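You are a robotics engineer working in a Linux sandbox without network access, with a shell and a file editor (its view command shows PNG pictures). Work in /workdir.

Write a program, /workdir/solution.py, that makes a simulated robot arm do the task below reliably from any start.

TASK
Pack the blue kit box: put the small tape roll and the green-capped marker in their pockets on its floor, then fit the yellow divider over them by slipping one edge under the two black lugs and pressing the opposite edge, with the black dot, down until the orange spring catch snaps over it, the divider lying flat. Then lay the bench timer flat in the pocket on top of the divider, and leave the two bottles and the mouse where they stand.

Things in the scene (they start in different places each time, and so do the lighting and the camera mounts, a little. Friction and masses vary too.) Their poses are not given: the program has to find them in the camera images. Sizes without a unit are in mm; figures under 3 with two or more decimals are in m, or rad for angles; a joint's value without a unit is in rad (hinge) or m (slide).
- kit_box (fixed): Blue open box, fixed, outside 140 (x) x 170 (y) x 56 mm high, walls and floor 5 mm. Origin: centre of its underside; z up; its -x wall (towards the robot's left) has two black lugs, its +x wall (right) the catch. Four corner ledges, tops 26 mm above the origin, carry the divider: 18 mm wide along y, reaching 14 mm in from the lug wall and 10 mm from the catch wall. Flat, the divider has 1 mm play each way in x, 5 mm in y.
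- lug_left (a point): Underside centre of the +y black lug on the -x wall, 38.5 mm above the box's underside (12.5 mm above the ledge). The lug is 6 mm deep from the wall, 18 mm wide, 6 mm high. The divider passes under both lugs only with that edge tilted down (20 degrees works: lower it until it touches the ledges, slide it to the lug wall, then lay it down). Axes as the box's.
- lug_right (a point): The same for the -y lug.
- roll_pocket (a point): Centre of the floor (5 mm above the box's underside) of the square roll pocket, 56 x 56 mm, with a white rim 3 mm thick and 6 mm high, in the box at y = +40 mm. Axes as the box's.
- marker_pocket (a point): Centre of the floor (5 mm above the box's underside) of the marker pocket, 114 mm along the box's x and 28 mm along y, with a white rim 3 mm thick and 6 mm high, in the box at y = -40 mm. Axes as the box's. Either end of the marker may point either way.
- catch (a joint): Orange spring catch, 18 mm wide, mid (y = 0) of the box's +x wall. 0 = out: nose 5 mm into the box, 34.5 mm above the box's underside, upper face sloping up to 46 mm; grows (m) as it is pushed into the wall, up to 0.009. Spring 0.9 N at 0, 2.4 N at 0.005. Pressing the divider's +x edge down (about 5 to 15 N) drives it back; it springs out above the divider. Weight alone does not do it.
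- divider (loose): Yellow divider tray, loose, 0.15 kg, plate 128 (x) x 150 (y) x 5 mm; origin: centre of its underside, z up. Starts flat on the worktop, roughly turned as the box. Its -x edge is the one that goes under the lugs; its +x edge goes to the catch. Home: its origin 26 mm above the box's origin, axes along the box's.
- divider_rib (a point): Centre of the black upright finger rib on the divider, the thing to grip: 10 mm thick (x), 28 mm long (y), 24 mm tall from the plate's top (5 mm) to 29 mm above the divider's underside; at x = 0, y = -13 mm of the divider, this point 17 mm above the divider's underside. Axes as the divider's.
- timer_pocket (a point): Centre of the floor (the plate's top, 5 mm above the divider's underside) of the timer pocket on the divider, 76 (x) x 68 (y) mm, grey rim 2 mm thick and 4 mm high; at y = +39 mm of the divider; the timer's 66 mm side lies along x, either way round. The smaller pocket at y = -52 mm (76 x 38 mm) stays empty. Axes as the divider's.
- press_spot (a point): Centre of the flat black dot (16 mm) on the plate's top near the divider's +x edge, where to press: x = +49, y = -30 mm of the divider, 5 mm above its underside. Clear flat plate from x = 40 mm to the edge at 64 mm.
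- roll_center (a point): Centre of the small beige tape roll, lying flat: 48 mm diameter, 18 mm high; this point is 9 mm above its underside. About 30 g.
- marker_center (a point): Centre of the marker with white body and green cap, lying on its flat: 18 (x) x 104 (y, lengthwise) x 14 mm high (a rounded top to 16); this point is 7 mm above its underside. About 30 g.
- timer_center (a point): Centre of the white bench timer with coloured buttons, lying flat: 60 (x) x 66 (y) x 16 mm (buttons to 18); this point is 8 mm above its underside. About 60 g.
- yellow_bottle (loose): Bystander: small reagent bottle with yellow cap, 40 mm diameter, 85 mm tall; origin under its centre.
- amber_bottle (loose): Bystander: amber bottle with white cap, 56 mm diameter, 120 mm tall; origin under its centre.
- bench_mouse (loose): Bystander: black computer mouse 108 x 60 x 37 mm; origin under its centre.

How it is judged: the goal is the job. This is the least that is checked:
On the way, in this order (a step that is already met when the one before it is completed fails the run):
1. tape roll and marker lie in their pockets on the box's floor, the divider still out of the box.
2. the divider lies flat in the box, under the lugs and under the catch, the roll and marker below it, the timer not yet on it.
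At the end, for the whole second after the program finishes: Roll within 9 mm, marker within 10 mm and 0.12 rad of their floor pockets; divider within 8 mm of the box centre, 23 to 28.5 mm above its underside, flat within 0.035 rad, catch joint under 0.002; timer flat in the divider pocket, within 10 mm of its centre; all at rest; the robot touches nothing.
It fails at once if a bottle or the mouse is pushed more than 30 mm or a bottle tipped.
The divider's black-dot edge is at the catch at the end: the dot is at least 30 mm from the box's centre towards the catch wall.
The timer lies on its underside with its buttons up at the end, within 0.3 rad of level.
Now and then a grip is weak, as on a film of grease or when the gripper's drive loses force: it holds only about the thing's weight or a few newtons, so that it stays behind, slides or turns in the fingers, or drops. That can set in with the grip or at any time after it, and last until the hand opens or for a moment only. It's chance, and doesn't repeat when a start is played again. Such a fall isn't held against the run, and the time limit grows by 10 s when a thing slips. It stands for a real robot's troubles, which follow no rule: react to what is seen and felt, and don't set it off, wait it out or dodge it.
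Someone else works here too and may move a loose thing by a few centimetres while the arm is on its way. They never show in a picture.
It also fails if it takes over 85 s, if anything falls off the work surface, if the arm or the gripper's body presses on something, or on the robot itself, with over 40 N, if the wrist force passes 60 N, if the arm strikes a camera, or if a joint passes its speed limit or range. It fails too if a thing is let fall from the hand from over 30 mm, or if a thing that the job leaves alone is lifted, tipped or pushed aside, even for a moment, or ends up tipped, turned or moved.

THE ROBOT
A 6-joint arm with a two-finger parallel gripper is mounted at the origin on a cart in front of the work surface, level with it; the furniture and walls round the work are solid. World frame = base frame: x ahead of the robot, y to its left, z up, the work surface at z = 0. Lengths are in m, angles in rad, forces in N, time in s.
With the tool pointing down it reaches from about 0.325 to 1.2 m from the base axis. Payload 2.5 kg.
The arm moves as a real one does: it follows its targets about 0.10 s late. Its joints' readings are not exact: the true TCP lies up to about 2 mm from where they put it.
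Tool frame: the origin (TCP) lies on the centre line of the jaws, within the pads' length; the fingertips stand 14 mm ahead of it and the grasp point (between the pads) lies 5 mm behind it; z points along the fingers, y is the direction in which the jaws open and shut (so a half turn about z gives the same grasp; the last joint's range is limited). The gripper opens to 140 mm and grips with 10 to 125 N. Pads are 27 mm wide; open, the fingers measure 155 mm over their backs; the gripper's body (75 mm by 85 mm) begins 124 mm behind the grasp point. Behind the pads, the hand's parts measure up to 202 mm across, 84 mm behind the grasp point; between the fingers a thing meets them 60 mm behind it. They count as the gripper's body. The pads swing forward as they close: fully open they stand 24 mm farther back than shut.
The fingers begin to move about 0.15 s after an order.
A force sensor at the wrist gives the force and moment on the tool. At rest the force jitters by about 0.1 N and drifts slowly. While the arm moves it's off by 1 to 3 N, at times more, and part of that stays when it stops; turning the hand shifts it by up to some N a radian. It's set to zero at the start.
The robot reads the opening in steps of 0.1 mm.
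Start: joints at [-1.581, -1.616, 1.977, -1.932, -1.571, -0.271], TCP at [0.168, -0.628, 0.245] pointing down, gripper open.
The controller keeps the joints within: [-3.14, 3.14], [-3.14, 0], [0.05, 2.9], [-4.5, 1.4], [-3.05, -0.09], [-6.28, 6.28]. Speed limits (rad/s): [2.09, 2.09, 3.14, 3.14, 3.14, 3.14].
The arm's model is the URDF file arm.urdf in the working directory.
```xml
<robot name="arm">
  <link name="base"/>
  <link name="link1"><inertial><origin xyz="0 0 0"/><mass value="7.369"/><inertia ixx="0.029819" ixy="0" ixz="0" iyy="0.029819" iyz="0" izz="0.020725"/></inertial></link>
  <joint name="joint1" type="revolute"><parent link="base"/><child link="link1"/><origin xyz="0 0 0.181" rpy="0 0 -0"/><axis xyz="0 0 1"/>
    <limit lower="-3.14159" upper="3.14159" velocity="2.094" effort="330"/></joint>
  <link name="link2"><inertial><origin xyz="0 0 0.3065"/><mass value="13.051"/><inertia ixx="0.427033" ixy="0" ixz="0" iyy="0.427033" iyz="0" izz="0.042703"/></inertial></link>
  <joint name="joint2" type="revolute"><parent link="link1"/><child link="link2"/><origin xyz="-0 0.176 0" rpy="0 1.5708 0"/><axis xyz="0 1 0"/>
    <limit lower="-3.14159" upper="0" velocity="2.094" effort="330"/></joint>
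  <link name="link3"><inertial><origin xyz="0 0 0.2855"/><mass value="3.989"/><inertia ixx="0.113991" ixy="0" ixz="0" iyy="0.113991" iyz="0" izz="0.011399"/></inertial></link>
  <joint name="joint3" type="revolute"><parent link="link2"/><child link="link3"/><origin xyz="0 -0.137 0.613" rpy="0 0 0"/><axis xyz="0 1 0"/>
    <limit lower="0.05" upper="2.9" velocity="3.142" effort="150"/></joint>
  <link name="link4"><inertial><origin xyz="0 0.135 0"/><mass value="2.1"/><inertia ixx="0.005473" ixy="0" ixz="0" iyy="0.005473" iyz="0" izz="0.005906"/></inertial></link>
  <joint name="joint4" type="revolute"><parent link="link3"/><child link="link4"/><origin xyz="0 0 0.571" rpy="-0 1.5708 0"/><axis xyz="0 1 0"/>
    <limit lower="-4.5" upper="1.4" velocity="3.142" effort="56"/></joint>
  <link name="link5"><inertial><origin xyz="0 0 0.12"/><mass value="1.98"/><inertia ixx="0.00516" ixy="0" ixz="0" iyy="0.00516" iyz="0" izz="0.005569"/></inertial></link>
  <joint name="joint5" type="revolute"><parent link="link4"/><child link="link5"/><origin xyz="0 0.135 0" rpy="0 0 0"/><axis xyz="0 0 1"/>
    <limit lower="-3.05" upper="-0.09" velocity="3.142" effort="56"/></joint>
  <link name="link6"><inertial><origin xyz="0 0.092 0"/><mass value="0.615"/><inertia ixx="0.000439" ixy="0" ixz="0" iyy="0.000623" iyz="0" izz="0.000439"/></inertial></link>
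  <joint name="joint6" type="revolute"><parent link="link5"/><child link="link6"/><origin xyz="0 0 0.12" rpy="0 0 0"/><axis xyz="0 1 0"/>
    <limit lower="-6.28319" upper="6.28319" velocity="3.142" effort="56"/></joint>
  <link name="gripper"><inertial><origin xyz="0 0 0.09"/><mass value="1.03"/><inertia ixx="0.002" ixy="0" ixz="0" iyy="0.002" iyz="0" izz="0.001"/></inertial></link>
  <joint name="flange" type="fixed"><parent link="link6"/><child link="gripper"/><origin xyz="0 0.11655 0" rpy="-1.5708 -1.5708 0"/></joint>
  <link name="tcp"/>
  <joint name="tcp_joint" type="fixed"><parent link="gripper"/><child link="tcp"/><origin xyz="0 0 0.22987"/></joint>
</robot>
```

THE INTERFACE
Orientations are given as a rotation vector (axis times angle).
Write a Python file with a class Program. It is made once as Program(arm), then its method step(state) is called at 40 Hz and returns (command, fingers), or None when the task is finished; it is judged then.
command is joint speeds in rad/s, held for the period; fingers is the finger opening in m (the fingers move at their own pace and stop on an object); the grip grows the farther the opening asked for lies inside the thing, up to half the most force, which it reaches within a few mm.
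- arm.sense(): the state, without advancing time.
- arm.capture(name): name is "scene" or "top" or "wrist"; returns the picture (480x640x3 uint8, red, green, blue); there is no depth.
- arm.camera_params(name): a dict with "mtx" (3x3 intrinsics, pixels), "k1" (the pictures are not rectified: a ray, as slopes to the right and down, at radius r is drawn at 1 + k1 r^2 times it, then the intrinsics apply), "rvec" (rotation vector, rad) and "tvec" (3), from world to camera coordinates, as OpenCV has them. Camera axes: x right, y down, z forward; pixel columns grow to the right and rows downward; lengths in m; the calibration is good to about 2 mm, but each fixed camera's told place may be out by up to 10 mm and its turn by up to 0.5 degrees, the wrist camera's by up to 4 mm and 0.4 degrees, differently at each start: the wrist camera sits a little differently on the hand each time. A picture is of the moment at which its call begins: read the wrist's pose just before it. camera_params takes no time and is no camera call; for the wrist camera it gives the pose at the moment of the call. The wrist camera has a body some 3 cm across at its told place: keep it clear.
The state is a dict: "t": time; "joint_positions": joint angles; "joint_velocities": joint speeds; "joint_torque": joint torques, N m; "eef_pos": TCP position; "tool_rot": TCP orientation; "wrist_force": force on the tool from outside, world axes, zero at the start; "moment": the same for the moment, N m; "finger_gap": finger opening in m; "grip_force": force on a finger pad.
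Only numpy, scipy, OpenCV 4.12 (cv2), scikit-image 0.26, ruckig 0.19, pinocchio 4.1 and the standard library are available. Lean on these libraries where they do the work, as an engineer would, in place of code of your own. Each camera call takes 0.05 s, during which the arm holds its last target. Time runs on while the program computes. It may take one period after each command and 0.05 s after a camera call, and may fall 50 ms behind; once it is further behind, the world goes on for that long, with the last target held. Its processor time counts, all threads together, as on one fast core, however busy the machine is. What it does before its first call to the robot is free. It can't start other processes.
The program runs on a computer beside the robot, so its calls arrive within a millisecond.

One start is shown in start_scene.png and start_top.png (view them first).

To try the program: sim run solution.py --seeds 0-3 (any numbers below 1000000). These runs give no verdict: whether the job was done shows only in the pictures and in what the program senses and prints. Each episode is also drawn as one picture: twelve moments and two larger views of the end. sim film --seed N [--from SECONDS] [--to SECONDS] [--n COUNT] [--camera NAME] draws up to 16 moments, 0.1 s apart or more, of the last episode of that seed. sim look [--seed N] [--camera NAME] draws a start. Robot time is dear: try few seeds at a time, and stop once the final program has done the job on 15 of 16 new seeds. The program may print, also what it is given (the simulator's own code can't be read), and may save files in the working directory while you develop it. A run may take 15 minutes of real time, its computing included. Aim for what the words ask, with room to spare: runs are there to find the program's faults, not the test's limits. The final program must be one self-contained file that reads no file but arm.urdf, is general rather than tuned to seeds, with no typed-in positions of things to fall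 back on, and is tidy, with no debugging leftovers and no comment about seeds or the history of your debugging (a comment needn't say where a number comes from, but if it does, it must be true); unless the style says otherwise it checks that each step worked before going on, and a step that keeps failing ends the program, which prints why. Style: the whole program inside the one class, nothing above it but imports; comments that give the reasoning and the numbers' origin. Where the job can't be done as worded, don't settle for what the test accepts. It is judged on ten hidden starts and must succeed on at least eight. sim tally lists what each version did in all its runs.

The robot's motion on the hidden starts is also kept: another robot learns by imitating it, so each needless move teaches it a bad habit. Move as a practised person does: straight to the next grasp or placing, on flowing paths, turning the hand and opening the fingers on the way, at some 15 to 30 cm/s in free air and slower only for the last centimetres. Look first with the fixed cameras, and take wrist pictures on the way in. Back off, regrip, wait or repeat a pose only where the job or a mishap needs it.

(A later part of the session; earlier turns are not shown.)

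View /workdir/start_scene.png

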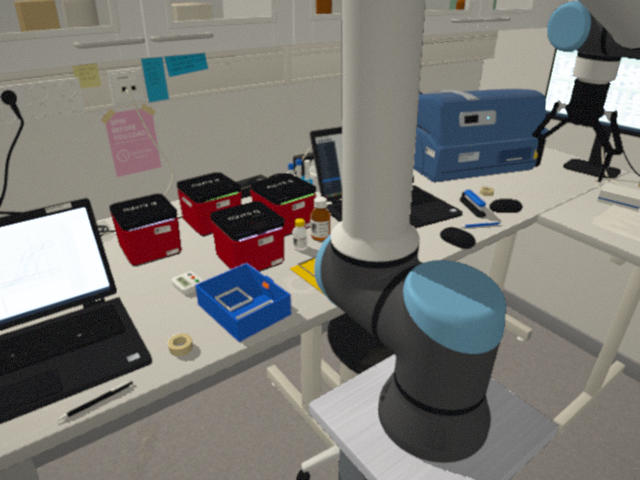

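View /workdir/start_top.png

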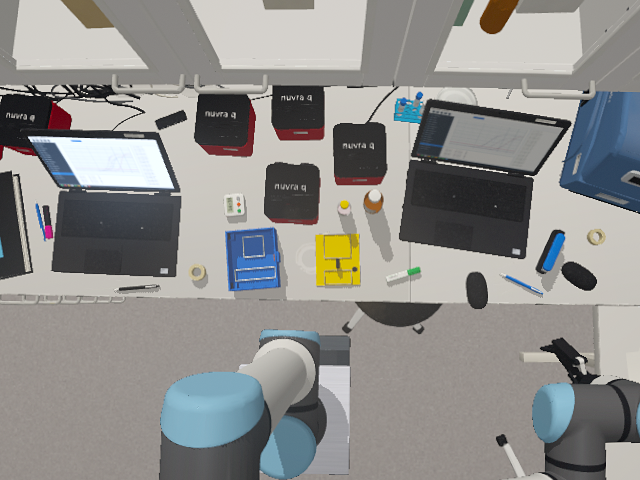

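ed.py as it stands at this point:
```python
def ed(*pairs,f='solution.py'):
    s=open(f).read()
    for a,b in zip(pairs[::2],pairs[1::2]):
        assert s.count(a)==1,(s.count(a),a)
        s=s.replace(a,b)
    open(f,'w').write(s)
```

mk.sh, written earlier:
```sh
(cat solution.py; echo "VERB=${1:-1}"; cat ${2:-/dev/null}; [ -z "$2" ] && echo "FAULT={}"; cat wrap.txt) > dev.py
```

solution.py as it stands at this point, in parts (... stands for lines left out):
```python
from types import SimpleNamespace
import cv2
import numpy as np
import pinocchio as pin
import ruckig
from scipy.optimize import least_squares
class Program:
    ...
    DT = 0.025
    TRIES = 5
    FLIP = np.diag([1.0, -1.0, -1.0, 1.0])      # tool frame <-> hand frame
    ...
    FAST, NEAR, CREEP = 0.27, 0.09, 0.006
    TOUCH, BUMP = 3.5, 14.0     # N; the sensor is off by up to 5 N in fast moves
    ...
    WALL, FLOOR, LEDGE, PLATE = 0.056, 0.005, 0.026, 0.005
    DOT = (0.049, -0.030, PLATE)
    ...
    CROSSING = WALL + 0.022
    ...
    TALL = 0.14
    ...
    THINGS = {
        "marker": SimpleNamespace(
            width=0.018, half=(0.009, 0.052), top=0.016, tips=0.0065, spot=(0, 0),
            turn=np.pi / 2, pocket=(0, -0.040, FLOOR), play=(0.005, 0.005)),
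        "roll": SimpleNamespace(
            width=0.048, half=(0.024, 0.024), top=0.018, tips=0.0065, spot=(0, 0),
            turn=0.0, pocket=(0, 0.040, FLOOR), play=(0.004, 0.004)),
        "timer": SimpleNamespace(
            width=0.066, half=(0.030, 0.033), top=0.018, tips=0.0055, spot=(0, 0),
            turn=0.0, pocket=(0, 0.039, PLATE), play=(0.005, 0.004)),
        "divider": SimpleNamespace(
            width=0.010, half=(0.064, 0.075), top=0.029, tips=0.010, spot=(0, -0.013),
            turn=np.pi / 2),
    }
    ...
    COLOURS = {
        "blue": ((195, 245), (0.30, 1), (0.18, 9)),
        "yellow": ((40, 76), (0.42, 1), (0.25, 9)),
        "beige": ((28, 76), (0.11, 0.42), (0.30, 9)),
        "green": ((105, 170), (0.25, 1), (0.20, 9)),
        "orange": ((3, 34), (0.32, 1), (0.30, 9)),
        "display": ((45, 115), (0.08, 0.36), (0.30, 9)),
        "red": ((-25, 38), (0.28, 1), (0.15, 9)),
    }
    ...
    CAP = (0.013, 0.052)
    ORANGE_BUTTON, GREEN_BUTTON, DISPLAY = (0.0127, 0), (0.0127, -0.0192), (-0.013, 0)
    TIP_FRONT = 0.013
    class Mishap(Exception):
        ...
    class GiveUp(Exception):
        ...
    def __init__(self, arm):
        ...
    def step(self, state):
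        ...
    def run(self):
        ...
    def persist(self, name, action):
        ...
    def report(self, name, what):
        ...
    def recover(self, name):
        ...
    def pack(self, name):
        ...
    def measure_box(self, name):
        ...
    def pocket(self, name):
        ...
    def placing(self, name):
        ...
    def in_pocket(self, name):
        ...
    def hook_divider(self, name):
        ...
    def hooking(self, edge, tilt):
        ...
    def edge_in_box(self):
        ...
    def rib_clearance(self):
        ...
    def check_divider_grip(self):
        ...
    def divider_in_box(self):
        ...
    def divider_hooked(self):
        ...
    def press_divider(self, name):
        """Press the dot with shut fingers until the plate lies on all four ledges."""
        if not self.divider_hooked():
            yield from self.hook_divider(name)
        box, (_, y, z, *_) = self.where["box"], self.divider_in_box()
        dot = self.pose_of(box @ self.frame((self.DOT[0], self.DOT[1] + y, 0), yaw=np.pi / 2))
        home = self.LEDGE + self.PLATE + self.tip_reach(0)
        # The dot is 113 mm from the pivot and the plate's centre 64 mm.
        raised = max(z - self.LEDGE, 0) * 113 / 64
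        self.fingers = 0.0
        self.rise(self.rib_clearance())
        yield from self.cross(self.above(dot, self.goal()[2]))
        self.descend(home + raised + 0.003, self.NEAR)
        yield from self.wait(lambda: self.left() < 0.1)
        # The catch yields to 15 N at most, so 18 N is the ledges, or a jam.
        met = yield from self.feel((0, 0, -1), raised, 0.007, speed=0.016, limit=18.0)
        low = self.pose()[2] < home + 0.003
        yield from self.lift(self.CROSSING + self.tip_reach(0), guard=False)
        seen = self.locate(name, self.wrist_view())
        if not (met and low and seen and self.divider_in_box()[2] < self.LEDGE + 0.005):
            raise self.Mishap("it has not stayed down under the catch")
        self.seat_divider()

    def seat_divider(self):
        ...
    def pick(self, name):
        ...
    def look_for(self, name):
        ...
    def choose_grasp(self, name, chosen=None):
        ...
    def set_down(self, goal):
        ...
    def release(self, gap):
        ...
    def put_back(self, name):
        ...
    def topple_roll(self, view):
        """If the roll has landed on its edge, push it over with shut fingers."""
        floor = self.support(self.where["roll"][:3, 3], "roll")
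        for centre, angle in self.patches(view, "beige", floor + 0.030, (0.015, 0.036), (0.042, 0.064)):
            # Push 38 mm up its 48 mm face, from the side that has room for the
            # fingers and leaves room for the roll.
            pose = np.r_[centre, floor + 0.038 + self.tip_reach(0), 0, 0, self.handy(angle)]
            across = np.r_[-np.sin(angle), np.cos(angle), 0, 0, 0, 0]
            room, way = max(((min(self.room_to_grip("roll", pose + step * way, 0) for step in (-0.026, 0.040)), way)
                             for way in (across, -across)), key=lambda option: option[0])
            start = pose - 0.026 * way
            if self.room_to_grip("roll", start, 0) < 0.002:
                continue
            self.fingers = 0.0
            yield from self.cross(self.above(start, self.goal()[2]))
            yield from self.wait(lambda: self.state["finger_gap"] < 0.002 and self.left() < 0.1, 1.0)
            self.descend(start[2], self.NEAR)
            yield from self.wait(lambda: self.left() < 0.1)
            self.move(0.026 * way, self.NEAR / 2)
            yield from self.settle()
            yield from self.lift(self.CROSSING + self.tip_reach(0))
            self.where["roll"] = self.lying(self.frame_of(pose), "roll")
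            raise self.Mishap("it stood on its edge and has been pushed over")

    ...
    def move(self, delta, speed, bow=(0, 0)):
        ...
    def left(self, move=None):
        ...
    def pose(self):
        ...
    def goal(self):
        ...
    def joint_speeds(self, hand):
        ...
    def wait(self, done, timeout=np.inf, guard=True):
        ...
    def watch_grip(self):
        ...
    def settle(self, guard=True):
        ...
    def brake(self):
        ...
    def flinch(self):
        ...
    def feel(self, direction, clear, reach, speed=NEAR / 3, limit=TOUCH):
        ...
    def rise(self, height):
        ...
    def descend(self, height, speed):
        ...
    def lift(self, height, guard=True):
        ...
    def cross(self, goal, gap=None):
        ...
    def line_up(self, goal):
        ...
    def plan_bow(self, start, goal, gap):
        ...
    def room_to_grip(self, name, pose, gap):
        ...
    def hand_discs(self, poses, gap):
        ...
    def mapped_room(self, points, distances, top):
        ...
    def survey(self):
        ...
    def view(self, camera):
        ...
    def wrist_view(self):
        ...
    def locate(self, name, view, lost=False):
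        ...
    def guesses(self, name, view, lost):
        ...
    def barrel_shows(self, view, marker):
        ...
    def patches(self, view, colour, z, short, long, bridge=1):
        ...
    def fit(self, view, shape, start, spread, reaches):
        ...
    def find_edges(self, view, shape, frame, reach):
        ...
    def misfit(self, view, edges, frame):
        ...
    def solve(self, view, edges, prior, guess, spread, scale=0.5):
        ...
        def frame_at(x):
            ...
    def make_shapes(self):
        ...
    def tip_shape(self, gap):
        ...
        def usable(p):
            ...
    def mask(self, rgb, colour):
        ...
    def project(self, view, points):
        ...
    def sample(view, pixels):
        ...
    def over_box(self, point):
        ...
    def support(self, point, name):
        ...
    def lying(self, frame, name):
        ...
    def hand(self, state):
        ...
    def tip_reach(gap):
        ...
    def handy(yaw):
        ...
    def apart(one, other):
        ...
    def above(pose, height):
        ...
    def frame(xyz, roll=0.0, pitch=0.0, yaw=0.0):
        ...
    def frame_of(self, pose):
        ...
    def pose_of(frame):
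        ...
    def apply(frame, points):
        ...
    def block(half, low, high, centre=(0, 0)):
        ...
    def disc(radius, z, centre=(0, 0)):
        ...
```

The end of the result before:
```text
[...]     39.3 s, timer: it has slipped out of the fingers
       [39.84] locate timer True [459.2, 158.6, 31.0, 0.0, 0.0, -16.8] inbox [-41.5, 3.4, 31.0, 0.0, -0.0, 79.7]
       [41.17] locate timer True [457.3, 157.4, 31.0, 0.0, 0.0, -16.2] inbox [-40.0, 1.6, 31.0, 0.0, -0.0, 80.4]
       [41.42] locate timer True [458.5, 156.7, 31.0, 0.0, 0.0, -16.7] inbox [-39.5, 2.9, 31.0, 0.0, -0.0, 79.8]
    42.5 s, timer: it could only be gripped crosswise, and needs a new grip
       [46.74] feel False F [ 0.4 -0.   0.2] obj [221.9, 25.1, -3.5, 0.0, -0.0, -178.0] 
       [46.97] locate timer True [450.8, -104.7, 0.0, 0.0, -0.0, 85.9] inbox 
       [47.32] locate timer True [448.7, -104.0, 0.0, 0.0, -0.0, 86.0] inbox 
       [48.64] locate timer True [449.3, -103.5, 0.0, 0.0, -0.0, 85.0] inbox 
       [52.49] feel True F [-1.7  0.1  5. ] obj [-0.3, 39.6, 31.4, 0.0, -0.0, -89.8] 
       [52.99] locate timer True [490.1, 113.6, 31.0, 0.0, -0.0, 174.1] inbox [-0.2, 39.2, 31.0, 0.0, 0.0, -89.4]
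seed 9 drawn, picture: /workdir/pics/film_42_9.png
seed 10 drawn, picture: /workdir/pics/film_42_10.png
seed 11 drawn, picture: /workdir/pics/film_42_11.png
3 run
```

```bash
cd /workdir; python3 - <<'E'
from ed import ed
s=open('solution.py').read()
def between(a,b): i=s.index(a); return s[i:s.index(b,i)]
ed(between('            # Push 38 mm up','            self.fingers = 0.0\n            yield from self.cross(self.above(start'),
'''            # Push 38 mm up its 48 mm face, from 30 mm off to its middle, with the
            # pads' backs or their edges, and if possible towards the box's centre.
            across, pushes = np.r_[-np.sin(angle), np.cos(angle), 0, 0, 0, 0], []
            for heading in (angle, angle + np.pi / 2):
                end = np.r_[centre, floor + 0.038 + self.tip_reach(0), 0, 0, self.handy(heading)]
                pushes += [(end + side * across, end) for side in (-0.030, 0.030)]
            pushes = [push for push in pushes if all(self.room_to_grip("roll", pose, 0) > 0.002 for pose in push)]
            if not pushes:
                continue
            start, end = max(pushes, key=lambda push: self.apart(self.frame_of(push[0]), self.where["box"]))
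''','self.move(0.026 * way, self.NEAR / 2)','self.move(end - start, self.NEAR / 2)','self.lying(self.frame_of(pose), "roll")','self.lying(self.frame_of(end), "roll")')
E
sh mk.sh 1 f1.txt; sim run dev.py --seeds 10 | grep -v -e picked -e bow -e 'locate box True' -e 'locate marker True'| cut -c1-170
```

```text
seed 10: ran (54.63 s, 0.16 s of it while the program computed)
  peaks (forces smoothed over 0.04 s; joint_speed as a share of its limit): {'wrist_N': 19.95, 'joint_speed': 0.67}
  printed:
    log 0.1150
       [7.20] feel True F [-0.9  0.2  3.7] obj [-0.0, -40.0, 5.2, -0.0, -0.0, -90.0] 
       [8.80] locate roll True [638.1, 175.8, 0.0, 0.0, -0.0, 0.9] inbox 
       [9.28] locate roll True [637.8, 175.6, 0.0, 0.0, -0.0, 1.8] inbox 
       [11.28] INJECT {'n': 'roll', 'at': 1.0, 'dur': 0.2, 'open': 0.003, 't0': 10.275, 'on': 11.275} [582.1, 146.0, 96.9, 0.0, -0.0, -39.6]
    11.7 s, roll: it has slipped out of the fingers
       [12.22] locate roll False [508.5, 107.1, 5.0, 0.0, -0.0, 59.7] inbox [-2.7, 44.4, 5.0, 0.0, -0.0, 154.3]
       [13.12] locate roll False [508.5, 107.1, 5.0, 0.0, -0.0, 59.7] inbox [-2.7, 44.4, 5.0, 0.0, -0.0, 154.3]
    15.5 s, roll: it stood on its edge and has been pushed over
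       [16.18] locate roll True [465.0, 110.1, 5.0, 0.0, -0.0, 1.4] inbox [-2.2, 0.8, 5.0, 0.0, -0.0, 96.0]
       [16.65] locate roll True [461.7, 110.3, 5.0, 0.0, -0.0, 0.7] inbox [-2.2, -2.5, 5.0, 0.0, -0.0, 95.3]
       [17.07] locate roll True [462.3, 110.2, 5.0, 0.0, 0.0, -0.1] inbox [-2.1, -1.9, 5.0, 0.0, -0.0, 94.5]
       [20.38] feel True F [0.4 0.4 3.6] obj [0.0, 40.2, 4.6, -0.0, -0.0, 94.5] 
       [20.95] locate roll True [505.6, 104.5, 5.0, 0.0, -0.0, 0.7] inbox [-0.3, 42.2, 5.0, 0.0, -0.0, 95.3]
       [22.07] locate divider True [456.6, -129.9, 0.0, 0.0, 0.0, -85.1] inbox 
       [22.48] locate divider True [456.5, -129.7, 0.0, 0.0, 0.0, -85.1] inbox 
       [24.48] INJECT {'n': 'divider', 'at': 0.9, 'dur': 0.2, 'open': 0.003, 't0': 23.55, 'on': 24.475} [445.3, -83.2, 122.4, -4.0, 0.0, 3.0]
    24.9 s, divider: it has slipped out of the fingers
       [25.43] locate divider True [462.6, -34.1, 0.0, 0.0, 0.0, -94.7] inbox 
       [26.28] locate divider True [461.7, -35.9, 0.0, 0.0, 0.0, -95.0] inbox 
       [26.68] locate divider True [461.6, -35.6, 0.0, 0.0, 0.0, -95.0] inbox 
       [28.93] inhand [0.0, 0.0, 0.0, 0.0, 0.0, 0.0]
       [30.33] feel True F [-0.5 -0.8  3.6] obj [5.7, 0.0, 48.0, 0.0, -20.0, -0.0] [-54.4  26.3]
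       [31.18] feel True F [-0.8 -3.8  1.1] obj [-3.2, -0.1, 48.8, -0.0, -20.0, 0.0] [-63.1  27. ]
       [32.63] locate divider True [463.7, 108.4, 33.7, 0.6, -4.9, -94.5] inbox [-0.8, 0.1, 33.7, 0.6, -4.9, 0.2]
       [35.08] feel True F [-4.9 -0.2 20. ] obj 45.1 
       [35.41] locate divider True [464.0, 108.2, 28.0, 0.5, -1.3, -94.5] inbox [-0.6, 0.5, 28.0, 0.5, -1.3, 0.2]
       [36.68] locate timer True [418.5, 285.8, 0.0, 0.0, 0.0, -97.4] inbox 
       [37.16] locate timer True [418.4, 285.8, 0.0, 0.0, 0.0, -97.3] inbox 
       [39.31] INJECT {'n': 'timer', 'at': 1.1, 'dur': 0.2, 'open': 0.003, 't0': 38.1833, 'on': 39.3083} [451.5, 215.2, 93.6, -0.0, 0.0, -61.0]
    39.8 s, timer: it has slipped out of the fingers
       [40.26] locate timer True [478.1, 147.0, 31.0, 0.0, 0.0, -21.2] inbox [-40.5, 11.4, 31.0, 0.0, -0.0, 73.4]
       [41.63] locate timer True [476.6, 144.7, 31.0, 0.0, 0.0, -20.7] inbox [-38.1, 10.1, 31.0, 0.0, -0.0, 73.9]
       [41.88] locate timer True [477.7, 144.3, 31.0, 0.0, 0.0, -21.6] inbox [-37.7, 11.2, 31.0, 0.0, -0.0, 73.1]
    42.9 s, timer: it could only be gripped crosswise, and needs a new grip
       [46.48] feel True F [-0.8 -0.2  4. ] obj [142.9, 9.7, -2.0, -0.0, 0.0, 179.7] 
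       [46.71] locate timer True [460.9, -34.5, 0.0, 0.0, -0.0, 83.9] inbox 
       [47.06] locate timer True [460.1, -33.4, 0.0, 0.0, -0.0, 79.8] inbox 
       [48.43] locate timer True [461.0, -32.8, 0.0, 0.0, -0.0, 79.9] inbox 
       [52.36] feel True F [-1.3  0.3  5.7] obj [-0.7, 39.5, 31.4, 0.0, 0.0, -89.8] 
       [52.86] locate timer True [502.7, 105.2, 31.0, 0.0, -0.0, 175.3] inbox [-0.7, 39.3, 31.0, 0.0, 0.0, -90.1]
seed 10 drawn, picture: /workdir/pics/film_43_10.png
1 run
```

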